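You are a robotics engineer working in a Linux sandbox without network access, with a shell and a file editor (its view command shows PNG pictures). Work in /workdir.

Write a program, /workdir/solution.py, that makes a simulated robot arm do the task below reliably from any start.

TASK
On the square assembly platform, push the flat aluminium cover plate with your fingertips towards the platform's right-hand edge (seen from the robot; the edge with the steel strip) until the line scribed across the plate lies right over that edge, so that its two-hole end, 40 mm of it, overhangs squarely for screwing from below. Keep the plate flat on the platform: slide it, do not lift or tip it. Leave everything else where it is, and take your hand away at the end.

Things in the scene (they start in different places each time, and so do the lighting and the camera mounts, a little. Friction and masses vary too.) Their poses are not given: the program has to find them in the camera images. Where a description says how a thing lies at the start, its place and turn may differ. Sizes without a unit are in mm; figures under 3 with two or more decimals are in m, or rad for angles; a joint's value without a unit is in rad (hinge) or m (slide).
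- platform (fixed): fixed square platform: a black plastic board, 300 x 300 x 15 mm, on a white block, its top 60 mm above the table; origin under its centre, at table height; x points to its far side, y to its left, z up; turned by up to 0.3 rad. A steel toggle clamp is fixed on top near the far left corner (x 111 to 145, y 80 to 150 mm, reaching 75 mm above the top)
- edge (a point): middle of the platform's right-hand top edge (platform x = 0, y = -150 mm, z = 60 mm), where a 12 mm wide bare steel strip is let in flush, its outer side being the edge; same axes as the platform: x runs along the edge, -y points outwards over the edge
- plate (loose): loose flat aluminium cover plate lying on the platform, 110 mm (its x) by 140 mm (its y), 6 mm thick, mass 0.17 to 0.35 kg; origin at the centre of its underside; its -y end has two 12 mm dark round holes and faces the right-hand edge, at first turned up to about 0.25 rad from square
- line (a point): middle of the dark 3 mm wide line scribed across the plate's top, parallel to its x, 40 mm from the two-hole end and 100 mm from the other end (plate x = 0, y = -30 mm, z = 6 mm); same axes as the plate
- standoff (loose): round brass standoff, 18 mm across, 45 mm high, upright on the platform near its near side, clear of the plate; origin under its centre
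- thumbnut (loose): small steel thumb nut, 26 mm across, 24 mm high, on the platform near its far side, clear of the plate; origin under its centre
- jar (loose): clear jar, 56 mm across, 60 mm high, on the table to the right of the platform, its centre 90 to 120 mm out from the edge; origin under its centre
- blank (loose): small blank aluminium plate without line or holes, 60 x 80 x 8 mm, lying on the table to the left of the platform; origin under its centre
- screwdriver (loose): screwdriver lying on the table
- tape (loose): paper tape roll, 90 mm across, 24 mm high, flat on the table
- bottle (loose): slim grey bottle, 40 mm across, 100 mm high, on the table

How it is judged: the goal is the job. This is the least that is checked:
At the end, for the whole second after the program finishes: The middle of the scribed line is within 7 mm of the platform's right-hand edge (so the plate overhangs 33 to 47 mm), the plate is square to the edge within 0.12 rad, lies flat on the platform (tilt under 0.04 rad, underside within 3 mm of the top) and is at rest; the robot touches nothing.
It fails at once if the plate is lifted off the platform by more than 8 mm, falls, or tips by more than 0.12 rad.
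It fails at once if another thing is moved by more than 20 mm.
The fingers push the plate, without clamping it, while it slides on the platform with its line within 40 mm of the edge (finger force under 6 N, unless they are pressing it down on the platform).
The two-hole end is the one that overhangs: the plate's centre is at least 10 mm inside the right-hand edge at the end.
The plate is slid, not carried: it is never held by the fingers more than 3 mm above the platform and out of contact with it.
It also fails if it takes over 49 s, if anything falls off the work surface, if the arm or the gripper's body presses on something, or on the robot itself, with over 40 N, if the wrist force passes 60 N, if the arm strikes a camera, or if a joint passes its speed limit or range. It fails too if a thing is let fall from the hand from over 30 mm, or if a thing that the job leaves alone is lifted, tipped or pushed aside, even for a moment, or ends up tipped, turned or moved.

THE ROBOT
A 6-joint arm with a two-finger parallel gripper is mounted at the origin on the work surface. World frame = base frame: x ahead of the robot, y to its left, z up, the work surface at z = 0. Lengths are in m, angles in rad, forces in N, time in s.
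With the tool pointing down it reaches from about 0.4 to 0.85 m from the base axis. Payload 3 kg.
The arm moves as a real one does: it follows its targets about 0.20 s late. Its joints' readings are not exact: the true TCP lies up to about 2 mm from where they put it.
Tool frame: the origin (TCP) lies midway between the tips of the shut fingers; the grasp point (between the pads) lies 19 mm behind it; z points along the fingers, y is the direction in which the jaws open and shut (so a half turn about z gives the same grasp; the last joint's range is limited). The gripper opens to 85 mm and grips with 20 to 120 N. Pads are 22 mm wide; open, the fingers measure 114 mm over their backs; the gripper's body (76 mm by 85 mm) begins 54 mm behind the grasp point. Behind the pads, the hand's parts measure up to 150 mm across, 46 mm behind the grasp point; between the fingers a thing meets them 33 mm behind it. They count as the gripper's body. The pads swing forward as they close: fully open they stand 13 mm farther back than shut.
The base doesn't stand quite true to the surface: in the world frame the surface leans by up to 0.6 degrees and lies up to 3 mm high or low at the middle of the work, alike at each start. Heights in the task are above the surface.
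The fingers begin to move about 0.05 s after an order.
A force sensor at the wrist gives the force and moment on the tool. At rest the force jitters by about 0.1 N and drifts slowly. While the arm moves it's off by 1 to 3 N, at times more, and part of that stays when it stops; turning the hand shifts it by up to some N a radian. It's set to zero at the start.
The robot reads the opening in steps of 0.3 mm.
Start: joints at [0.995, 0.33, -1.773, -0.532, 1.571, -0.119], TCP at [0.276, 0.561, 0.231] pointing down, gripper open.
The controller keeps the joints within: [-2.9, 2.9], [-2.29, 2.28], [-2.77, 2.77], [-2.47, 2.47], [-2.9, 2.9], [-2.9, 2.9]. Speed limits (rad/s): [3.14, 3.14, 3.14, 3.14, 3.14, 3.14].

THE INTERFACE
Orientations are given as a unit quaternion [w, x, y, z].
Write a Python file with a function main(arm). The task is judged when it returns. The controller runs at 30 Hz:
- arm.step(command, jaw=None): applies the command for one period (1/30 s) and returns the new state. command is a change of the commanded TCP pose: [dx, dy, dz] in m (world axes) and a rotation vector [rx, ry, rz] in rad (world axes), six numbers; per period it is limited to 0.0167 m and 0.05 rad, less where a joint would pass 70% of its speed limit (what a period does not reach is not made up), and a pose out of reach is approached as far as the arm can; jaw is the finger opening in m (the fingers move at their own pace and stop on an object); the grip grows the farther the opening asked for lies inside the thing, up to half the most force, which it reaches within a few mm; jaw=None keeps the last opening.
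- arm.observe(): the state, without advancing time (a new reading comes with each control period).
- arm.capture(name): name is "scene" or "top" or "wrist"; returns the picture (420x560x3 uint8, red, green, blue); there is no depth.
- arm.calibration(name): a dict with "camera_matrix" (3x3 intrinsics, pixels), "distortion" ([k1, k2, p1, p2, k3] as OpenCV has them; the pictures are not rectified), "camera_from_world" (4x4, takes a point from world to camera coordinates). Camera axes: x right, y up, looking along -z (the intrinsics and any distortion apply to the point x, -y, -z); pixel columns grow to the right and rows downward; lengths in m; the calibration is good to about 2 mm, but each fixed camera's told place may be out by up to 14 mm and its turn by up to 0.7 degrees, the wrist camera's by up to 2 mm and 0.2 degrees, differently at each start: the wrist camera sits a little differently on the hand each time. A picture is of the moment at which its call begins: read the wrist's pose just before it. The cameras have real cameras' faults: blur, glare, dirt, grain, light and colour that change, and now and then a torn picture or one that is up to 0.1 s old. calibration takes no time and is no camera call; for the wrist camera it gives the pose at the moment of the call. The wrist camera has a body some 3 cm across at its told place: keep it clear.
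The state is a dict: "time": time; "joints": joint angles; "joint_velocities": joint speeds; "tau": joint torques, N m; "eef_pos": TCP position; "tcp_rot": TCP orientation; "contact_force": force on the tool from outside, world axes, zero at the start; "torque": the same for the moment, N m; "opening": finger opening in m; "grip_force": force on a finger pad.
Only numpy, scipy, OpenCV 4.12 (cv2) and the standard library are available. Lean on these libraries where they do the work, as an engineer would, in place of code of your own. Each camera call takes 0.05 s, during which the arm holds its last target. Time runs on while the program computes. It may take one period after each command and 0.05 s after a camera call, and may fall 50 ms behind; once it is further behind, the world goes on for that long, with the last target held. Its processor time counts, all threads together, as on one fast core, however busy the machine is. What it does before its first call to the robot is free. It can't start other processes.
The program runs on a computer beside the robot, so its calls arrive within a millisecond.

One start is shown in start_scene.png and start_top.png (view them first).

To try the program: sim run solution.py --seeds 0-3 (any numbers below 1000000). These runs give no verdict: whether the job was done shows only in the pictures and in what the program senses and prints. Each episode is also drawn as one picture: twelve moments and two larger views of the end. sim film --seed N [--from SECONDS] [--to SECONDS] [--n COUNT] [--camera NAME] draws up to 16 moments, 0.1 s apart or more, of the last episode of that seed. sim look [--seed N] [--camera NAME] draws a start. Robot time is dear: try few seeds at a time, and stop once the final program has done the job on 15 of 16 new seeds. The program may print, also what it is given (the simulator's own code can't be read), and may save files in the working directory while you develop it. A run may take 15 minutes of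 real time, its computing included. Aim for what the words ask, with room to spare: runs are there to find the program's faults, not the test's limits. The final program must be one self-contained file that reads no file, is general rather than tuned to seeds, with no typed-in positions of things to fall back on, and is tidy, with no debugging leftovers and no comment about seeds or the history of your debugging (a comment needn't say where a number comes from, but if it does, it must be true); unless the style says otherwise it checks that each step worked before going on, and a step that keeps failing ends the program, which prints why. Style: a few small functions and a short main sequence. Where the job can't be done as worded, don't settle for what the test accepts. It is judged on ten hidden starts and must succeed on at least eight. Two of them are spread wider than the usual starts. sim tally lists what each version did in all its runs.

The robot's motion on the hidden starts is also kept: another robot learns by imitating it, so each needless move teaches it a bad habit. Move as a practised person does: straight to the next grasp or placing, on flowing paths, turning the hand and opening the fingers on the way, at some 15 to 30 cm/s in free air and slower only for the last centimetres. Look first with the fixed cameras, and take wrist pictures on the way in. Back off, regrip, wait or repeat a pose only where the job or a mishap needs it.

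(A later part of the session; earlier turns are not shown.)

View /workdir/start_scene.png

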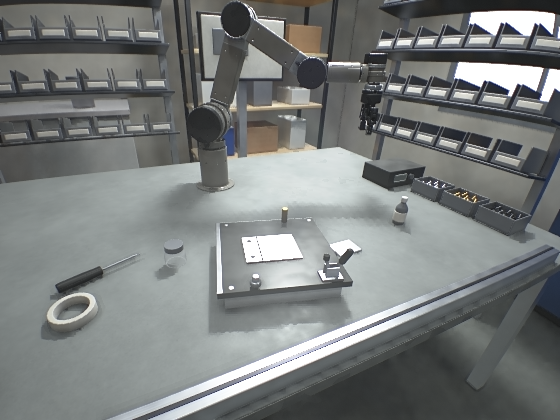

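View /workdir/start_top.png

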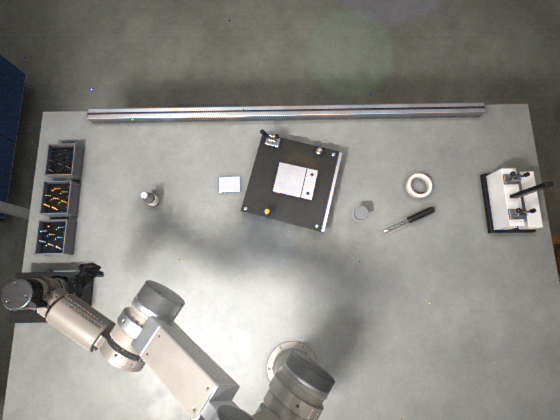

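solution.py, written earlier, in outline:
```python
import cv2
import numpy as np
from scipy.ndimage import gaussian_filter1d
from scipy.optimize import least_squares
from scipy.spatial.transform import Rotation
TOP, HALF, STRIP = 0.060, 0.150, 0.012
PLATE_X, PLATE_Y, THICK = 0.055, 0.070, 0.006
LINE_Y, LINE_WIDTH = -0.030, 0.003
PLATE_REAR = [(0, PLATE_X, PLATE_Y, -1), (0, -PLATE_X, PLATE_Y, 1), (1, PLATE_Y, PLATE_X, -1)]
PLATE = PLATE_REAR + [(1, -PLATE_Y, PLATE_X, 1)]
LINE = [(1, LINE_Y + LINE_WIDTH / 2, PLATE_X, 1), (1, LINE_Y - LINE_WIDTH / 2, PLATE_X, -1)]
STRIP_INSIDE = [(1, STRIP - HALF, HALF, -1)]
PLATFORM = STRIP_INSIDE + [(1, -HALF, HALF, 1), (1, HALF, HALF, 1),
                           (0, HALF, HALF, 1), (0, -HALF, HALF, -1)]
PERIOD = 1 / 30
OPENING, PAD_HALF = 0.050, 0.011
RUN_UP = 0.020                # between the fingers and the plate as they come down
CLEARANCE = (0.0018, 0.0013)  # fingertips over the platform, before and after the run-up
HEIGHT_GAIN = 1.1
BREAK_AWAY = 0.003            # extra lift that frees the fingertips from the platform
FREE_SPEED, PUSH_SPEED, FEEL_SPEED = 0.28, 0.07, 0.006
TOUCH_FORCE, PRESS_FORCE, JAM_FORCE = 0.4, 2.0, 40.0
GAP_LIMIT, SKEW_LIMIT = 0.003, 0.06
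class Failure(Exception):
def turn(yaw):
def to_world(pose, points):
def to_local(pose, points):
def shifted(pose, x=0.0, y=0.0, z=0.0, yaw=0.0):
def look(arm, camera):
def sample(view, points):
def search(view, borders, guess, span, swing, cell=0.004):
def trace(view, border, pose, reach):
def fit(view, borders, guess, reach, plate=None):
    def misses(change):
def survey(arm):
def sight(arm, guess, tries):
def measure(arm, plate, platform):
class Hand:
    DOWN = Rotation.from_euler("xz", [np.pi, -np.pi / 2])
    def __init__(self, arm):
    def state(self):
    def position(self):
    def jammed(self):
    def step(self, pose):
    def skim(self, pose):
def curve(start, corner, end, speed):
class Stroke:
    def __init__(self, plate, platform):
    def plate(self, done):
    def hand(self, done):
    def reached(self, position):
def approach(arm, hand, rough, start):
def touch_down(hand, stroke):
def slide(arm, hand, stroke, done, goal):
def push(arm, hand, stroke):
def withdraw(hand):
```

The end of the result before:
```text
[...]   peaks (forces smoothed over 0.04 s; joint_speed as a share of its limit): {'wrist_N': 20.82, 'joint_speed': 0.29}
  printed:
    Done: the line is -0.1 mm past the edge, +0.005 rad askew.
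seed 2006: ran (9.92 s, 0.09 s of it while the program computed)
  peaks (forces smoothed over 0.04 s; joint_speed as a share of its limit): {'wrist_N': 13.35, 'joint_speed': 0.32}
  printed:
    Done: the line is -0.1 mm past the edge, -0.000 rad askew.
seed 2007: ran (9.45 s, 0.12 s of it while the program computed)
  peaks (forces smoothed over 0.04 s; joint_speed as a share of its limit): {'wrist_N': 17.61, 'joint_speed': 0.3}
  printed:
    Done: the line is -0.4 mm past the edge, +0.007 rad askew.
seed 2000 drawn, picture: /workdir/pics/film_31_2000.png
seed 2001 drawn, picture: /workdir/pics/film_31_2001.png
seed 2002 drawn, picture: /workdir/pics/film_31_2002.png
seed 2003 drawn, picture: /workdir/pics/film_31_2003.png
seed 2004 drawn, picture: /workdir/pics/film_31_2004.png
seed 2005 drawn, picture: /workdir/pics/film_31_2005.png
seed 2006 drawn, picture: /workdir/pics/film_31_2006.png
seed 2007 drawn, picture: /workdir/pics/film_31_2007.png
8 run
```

```bash
cd /workdir; sim run solution.py --seeds 2008-2015 | grep -v "drawn\|printed"; sim tally; python - <<'E'
import cv2,glob,numpy as np
fs=sorted(glob.glob('pics/film_*_20??.png'),key=lambda f:f[-8:]); print(len(fs))
o=[cv2.putText(cv2.resize(cv2.imread(f)[675:975,:600],None,fx=.8,fy=.8,interpolation=cv2.INTER_AREA),f[-8:-4],(5,230),0,.7,(0,0,255),2) for f in fs]
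cv2.imwrite('dev/m.png',np.vstack([np.hstack(o[i:i+4]) for i in range(0,16,4)]))
E
```

View /workdir/dev/m.png

View /workdir/pics/film_31_2005.png

```text
seed 2008: ran (9.9 s, 0.1 s of it while the program computed)
  peaks (forces smoothed over 0.04 s; joint_speed as a share of its limit): {'wrist_N': 13.06, 'joint_speed': 0.31}
    Done: the line is -0.5 mm past the edge, -0.010 rad askew.
seed 2009: ran (9.21 s, 0.11 s of it while the program computed)
  peaks (forces smoothed over 0.04 s; joint_speed as a share of its limit): {'wrist_N': 16.91, 'joint_speed': 0.32}
    Done: the line is +0.1 mm past the edge, +0.007 rad askew.
seed 2010: ran (9.58 s, 0.12 s of it while the program computed)
  peaks (forces smoothed over 0.04 s; joint_speed as a share of its limit): {'wrist_N': 14.36, 'joint_speed': 0.22}
    Done: the line is -0.4 mm past the edge, +0.009 rad askew.
seed 2011: ran (9.33 s, 0.1 s of it while the program computed)
  peaks (forces smoothed over 0.04 s; joint_speed as a share of its limit): {'wrist_N': 19.67, 'joint_speed': 0.23}
    Done: the line is -0.6 mm past the edge, +0.015 rad askew.
seed 2012: ran (9.73 s, 0.1 s of it while the program computed)
  peaks (forces smoothed over 0.04 s; joint_speed as a share of its limit): {'wrist_N': 20.06, 'joint_speed': 0.31}
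    Done: the line is -0.0 mm past the edge, +0.013 rad askew.
seed 2013: ran (9.18 s, 0.12 s of it while the program computed)
  peaks (forces smoothed over 0.04 s; joint_speed as a share of its limit): {'wrist_N': 20.25, 'joint_speed': 0.27}
    Done: the line is +0.1 mm past the edge, +0.002 rad askew.
seed 2014: ran (1.81 s, 0.31 s of it while the program computed)
  peaks (forces smoothed over 0.04 s; joint_speed as a share of its limit): {'wrist_N': 0.02, 'joint_speed': 0.0}
    Stopped: the top camera does not show the plate and the steel strip.
seed 2015: ran (9.41 s, 0.11 s of it while the program computed)
  peaks (forces smoothed over 0.04 s; joint_speed as a share of its limit): {'wrist_N': 12.45, 'joint_speed': 0.18}
    Done: the line is -0.6 mm past the edge, -0.001 rad askew.
8 run
version 1, dev/probe0.py: 1 runs, on seeds 0; peak wrist force 0 N, highest fall 0 mm, largest shift of a thing to be left alone 0 mm
version 2, dev/run.py: 1 runs, on seeds 0; peak wrist force 32 N, highest fall 0 mm, largest shift of a thing to be left alone 0 mm
version 3, dev/run.py: 1 runs, on seeds 0; peak wrist force 26 N, highest fall 0 mm, largest shift of a thing to be left alone 0 mm
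version 4, dev/exp.py: 1 runs, on seeds 1; peak wrist force 1 N, highest fall 0 mm, largest shift of a thing to be left alone 0 mm
version 5, dev/run.py: 1 runs, on seeds 0; peak wrist force 15 N, highest fall 0 mm, largest shift of a thing to be left alone 0 mm
version 6, dev/run.py: 4 runs, on seeds 1-4; peak wrist force 20 N, highest fall 0 mm, largest shift of a thing to be left alone 0 mm
version 7, dev/run.py: 4 runs, on seeds 1,116,126,135; peak wrist force 42 N, highest fall 0 mm, largest shift of a thing to be left alone 0 mm
version 8, dev/run.py: 4 runs, on seeds 0-1,126,135; peak wrist force 20 N, highest fall 0 mm, largest shift of a thing to be left alone 0 mm
version 9, dev/run.py: 6 runs, on seeds 1,108,115,119,125,135; peak wrist force 20 N, highest fall 0 mm, largest shift of a thing to be left alone 0 mm
version 10, solution.py as it stands: 16 runs, on seeds 2000-2015; peak wrist force 21 N, highest fall 0 mm, largest shift of a thing to be left alone 0 mm
15
Traceback (most recent call last):
  File "<stdin>", line 4, in <module>
ValueError: all the input array dimensions except for the concatenation axis must match exactly, but along dimension 1, the array at index 0 has size 1920 and the array at index 3 has size 1440
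```

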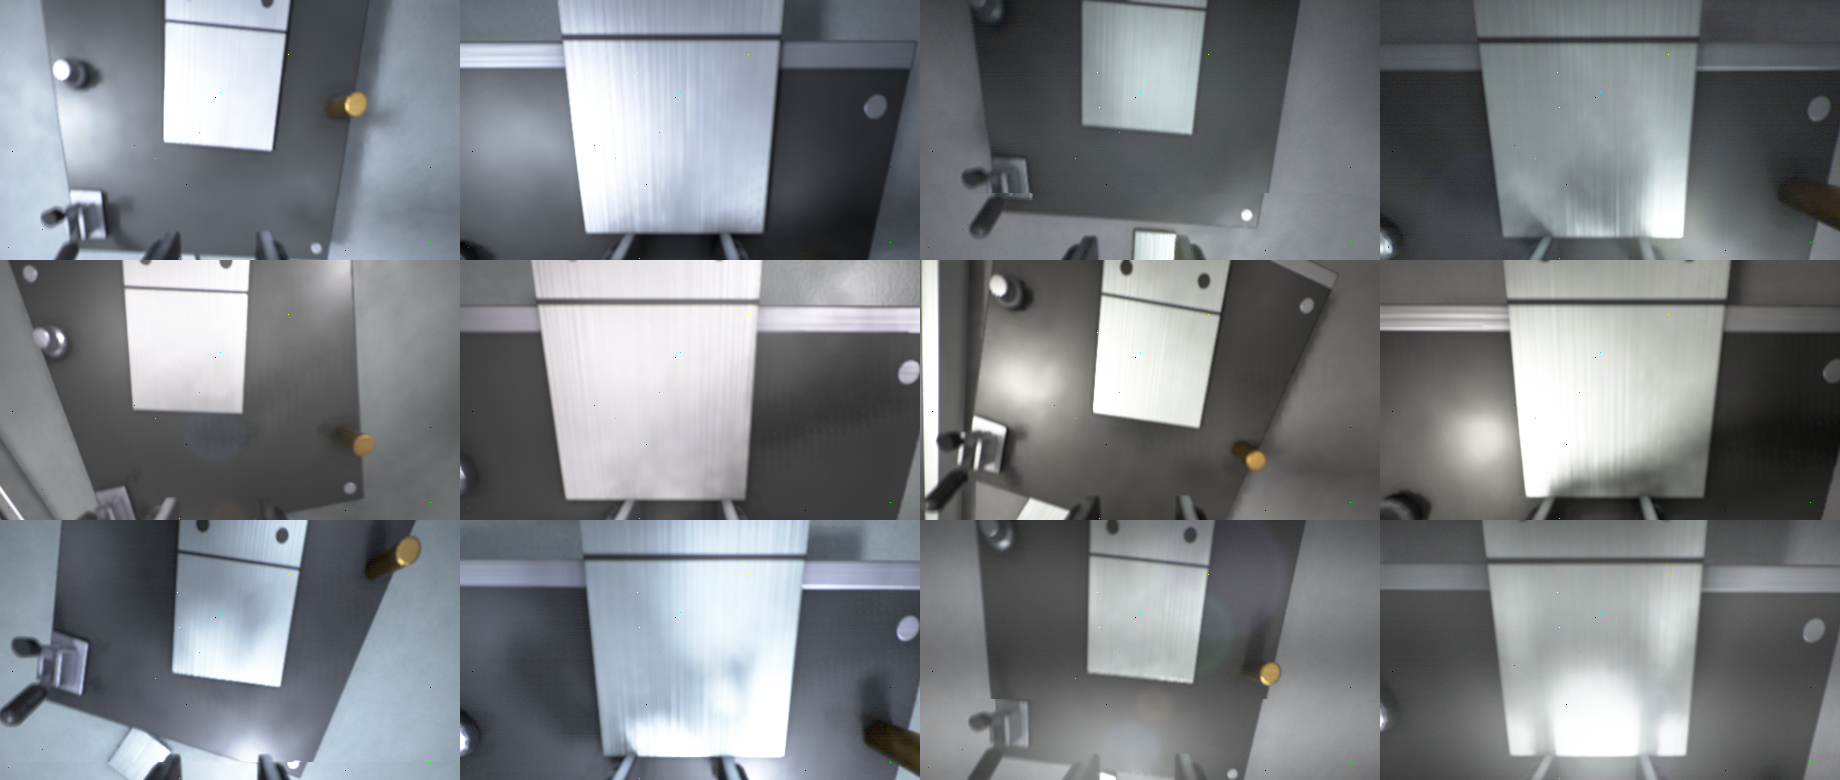

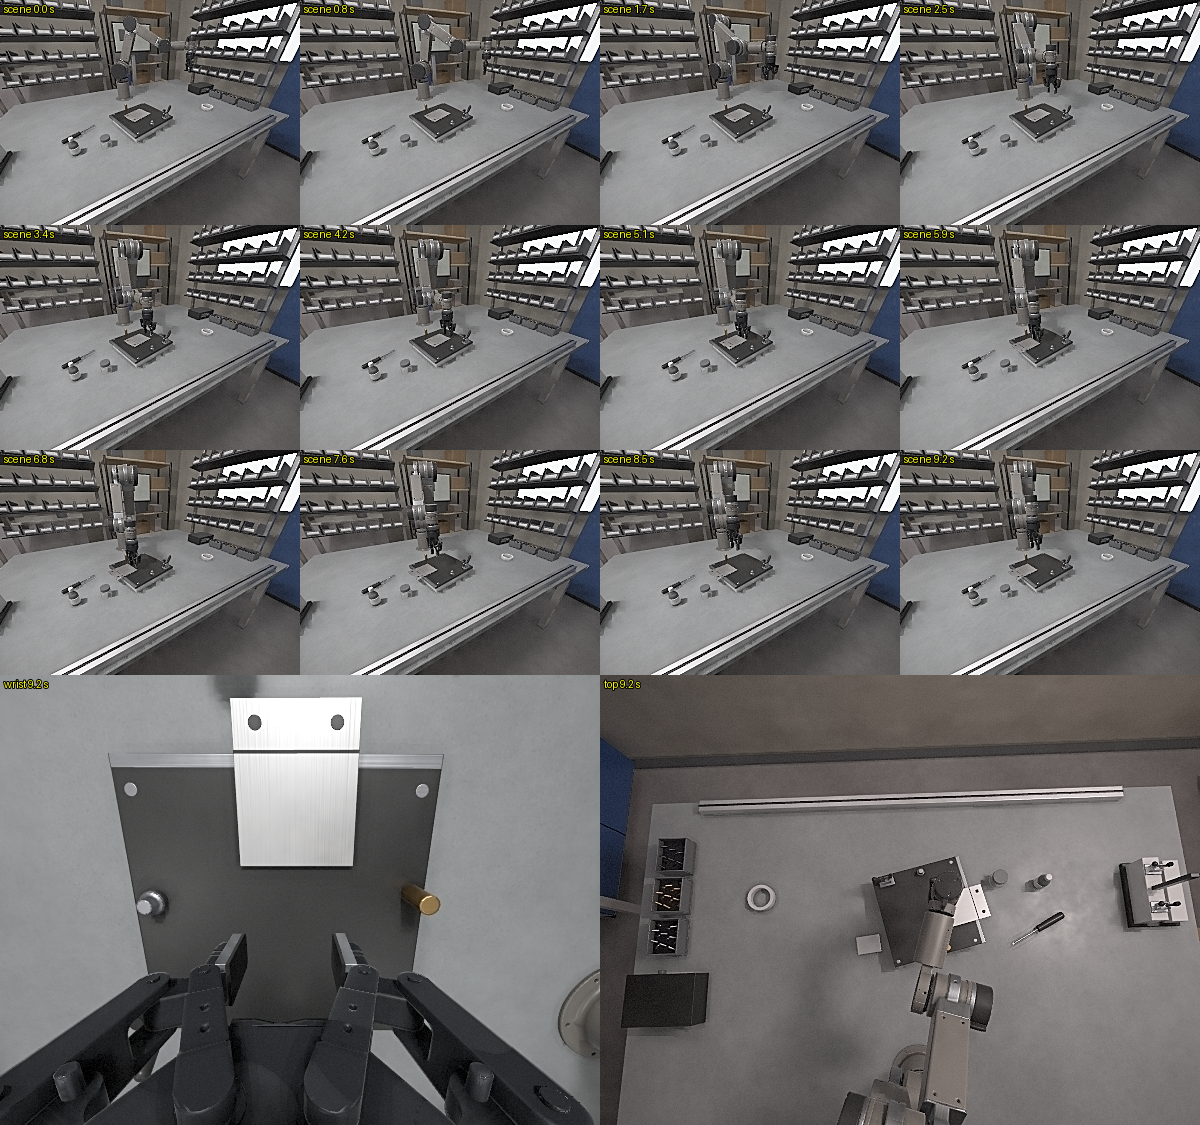

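```bash
cd /workdir; p=$(sim look --seed 2014 --camera top | awk '{print $2}'); cp $p dev/tops/2014.png; q=$(sim look --seed 2014 --camera scene | awk '{print $2}'); python -c "
import cv2,numpy as np
cv2.imwrite('dev/m.png',cv2.resize(np.hstack([cv2.imread('$p'),cv2.imread('$q')]),None,fx=1.7,fy=1.7,interpolation=cv2.INTER_CUBIC))"
```

View /workdir/dev/m.png

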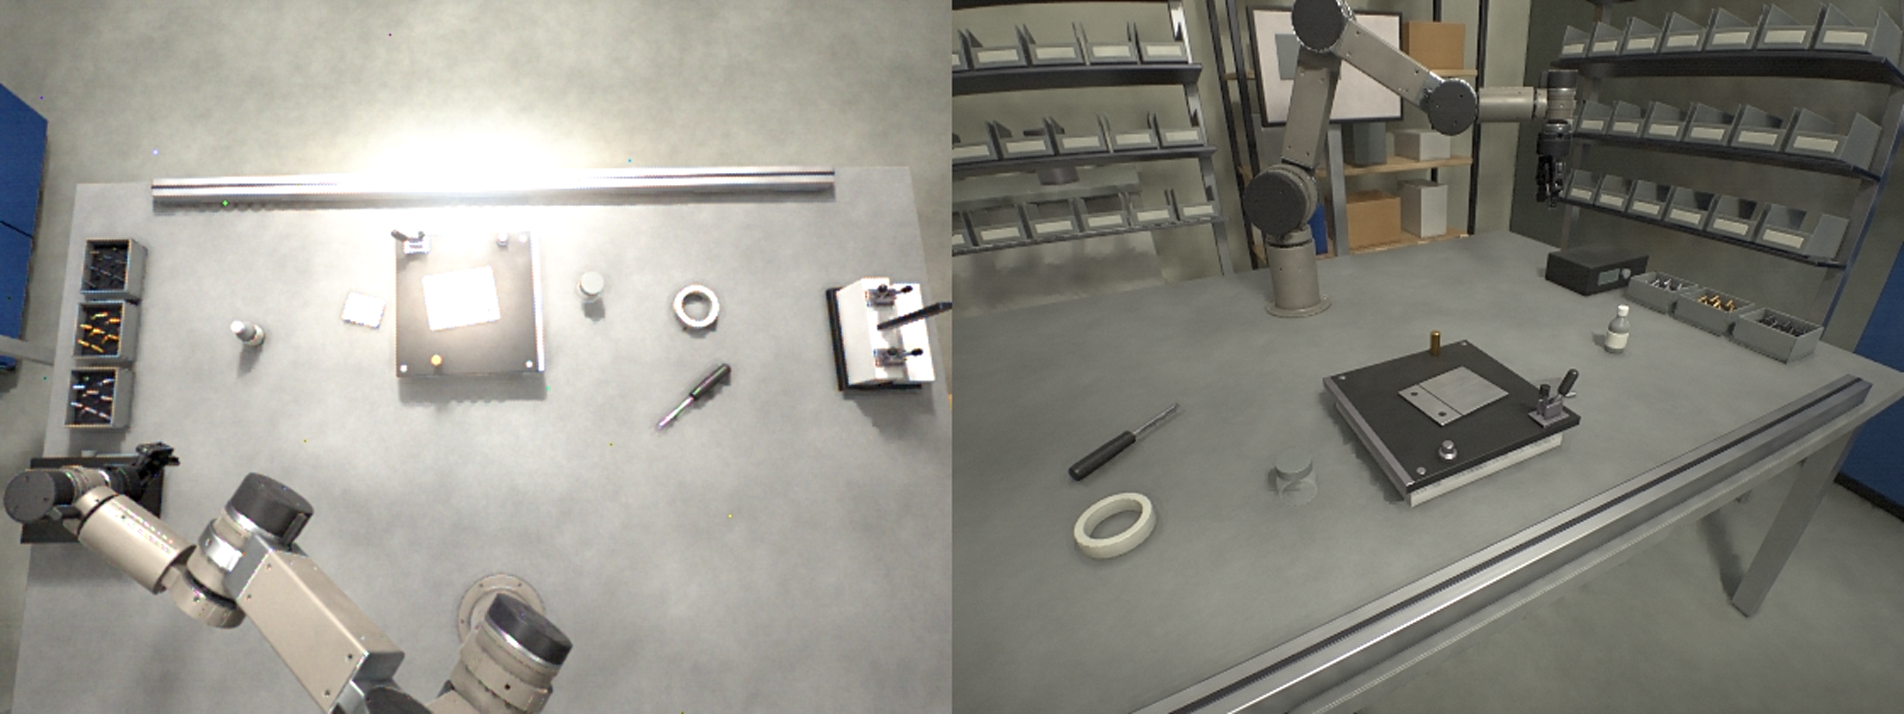

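```bash
cd /workdir; for s in $(seq 140 259); do p=$(sim look --seed $s --camera top | awk '{print $2}'); mv $p dev/tops/$s.png; done; cat > dev/t3.py <<'E'
import sys,glob,pickle; sys.path.insert(0,'.')
from solution import *
np.set_printoptions(precision=1,suppress=True,linewidth=200)
cal=pickle.load(open(glob.glob('dev/start_*.pkl')[0],'rb'))['top'][1]
bad=[]
for f in sorted(glob.glob('dev/tops/*.png')):
  im=cv2.imread(f); v=(cv2.GaussianBlur(cv2.cvtColor(im,cv2.COLOR_BGR2GRAY).astype(np.float32),(0,0),.7),cal)
  g=search(v,PLATE,np.array([.62,0,.066,0]),.3,.76); p=fit(v,PLATE,g,.012)
  r=search(v,PLATFORM,shifted(g,z=-THICK),.08,.44); q=fit(v,STRIP_INSIDE,r,.012)
  rel=to_local(r,g[:3])
  if p is None or q is None or not -.055<rel[1]<.022 or abs(g[3]-r[3])>.3:
    print(f,p is not None,q is not None,g*1e3,r*1e3); bad.append(im[60:300,160:420])
    for b in PLATE: print('  ',(to_local(g,trace(v,b,g,.012))[:,b[0]]-b[1])*1e3)
    b=STRIP_INSIDE[0]; print('   strip',(to_local(r,trace(v,b,r,.012))[:,b[0]]-b[1])*1e3)
cv2.imwrite('dev/m.png',cv2.resize(np.hstack(bad),None,fx=2,fy=2,interpolation=cv2.INTER_CUBIC))
E
python dev/t3.py
```

View /workdir/dev/m.png

```text
dev/tops/2014.png False False [ 565.2 -169.9   66.   -40. ] [ 520.2 -245.3   60.   280. ]
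   [ 0.  -7.6 -0.4 -0.8]
   [0.4]
   [-0.4 -0.4 -0.4  2.8  2.4  2.4  2.4  2.4  2.8  5.6  5.6  5.2]
   []
   strip [0.4 3.6]
```

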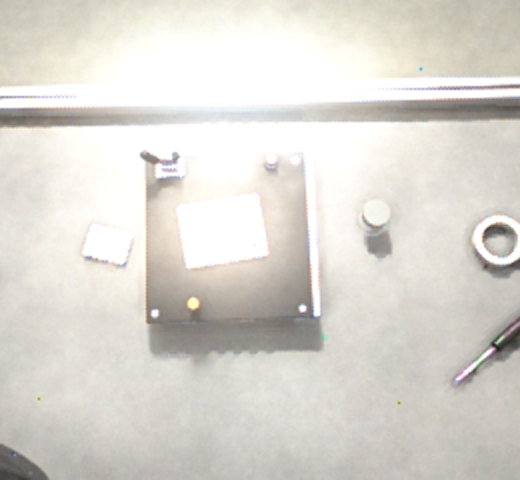

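```bash
cd /workdir; python - <<'E'
import cv2,glob,numpy as np
fs=sorted(glob.glob('pics/film_*_20??.png'),key=lambda f:f[-8:]); print(fs)
o=[cv2.putText(cv2.resize(cv2.imread(f)[675:975,:600],None,fx=.8,fy=.8,interpolation=cv2.INTER_AREA),f[-8:-4],(5,230),0,.7,(0,0,255),2) for f in fs]
o+=[o[0]*0]*(16-len(o))
cv2.imwrite('dev/m.png',np.vstack([np.hstack(o[i:i+4]) for i in range(0,16,4)]))
E
```

View /workdir/dev/m.png

```text
['pics/film_31_2000.png', 'pics/film_31_2001.png', 'pics/film_31_2002.png', 'pics/film_31_2003.png', 'pics/film_31_2004.png', 'pics/film_31_2005.png', 'pics/film_31_2006.png', 'pics/film_31_2007.png', 'pics/film_39_2008.png', 'pics/film_39_2009.png', 'pics/film_39_2010.png', 'pics/film_39_2011.png', 'pics/film_39_2012.png', 'pics/film_39_2013.png', 'pics/film_39_2015.png']
```

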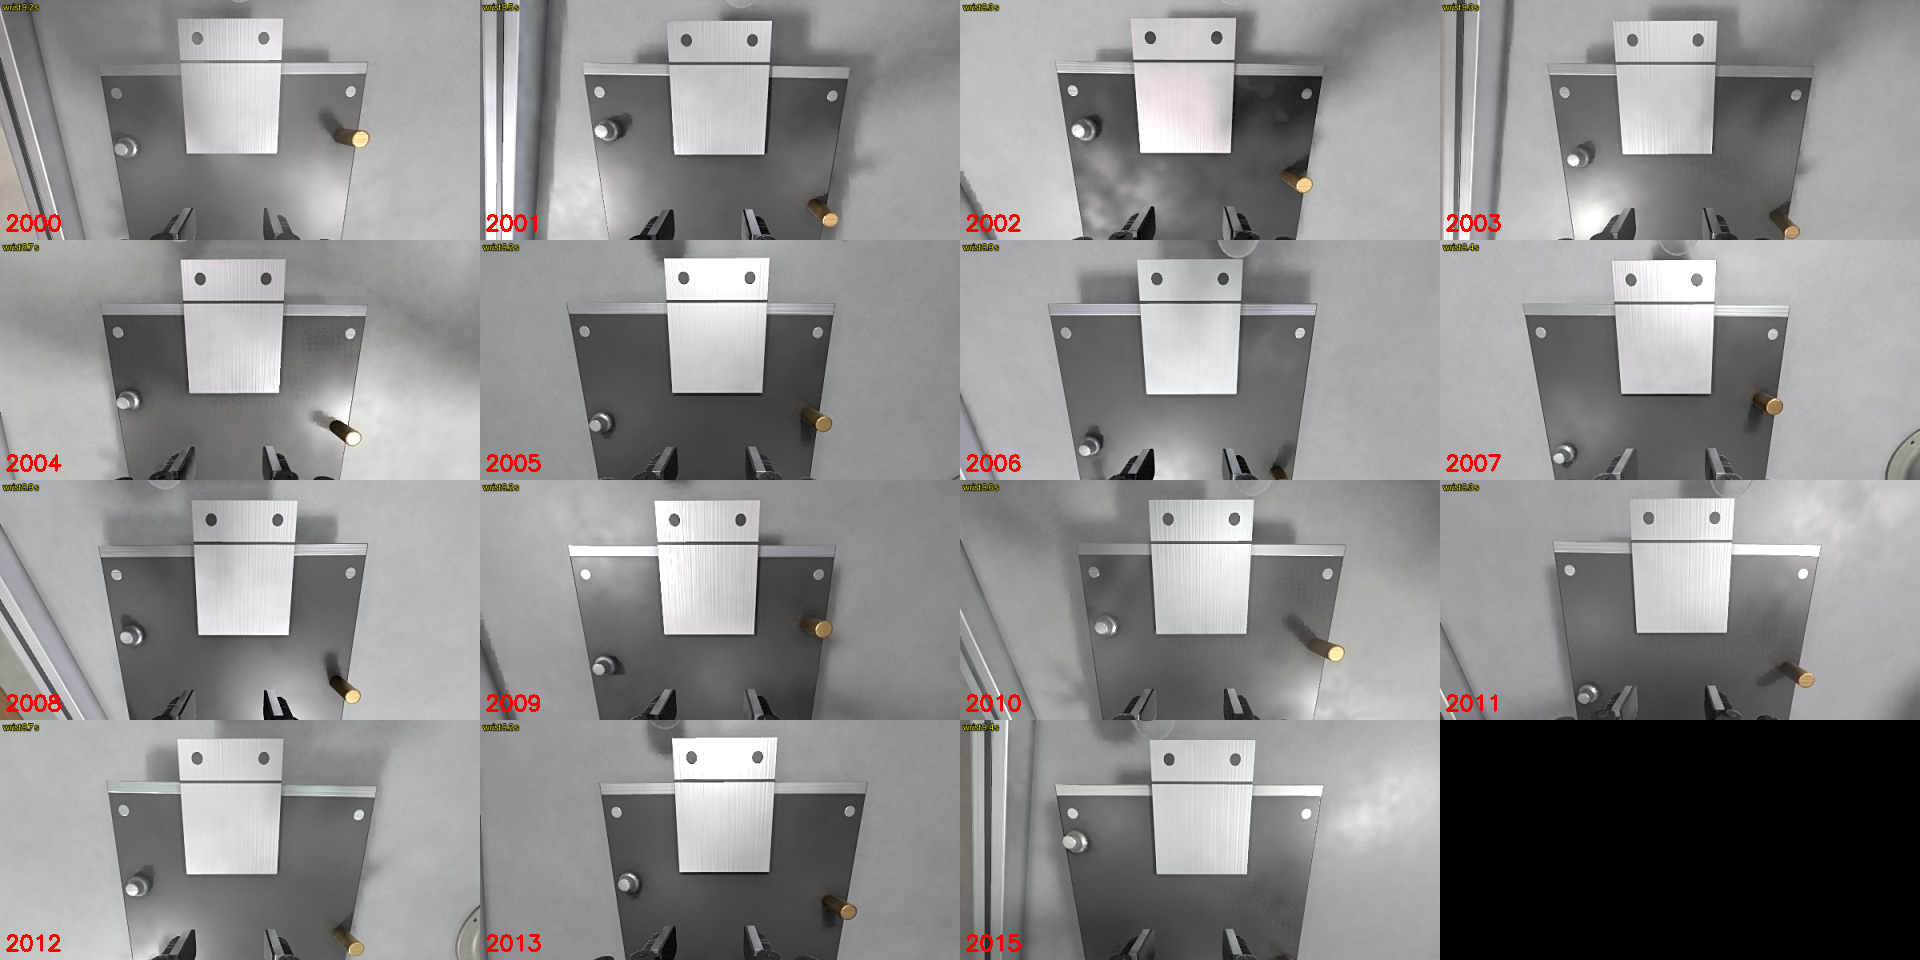

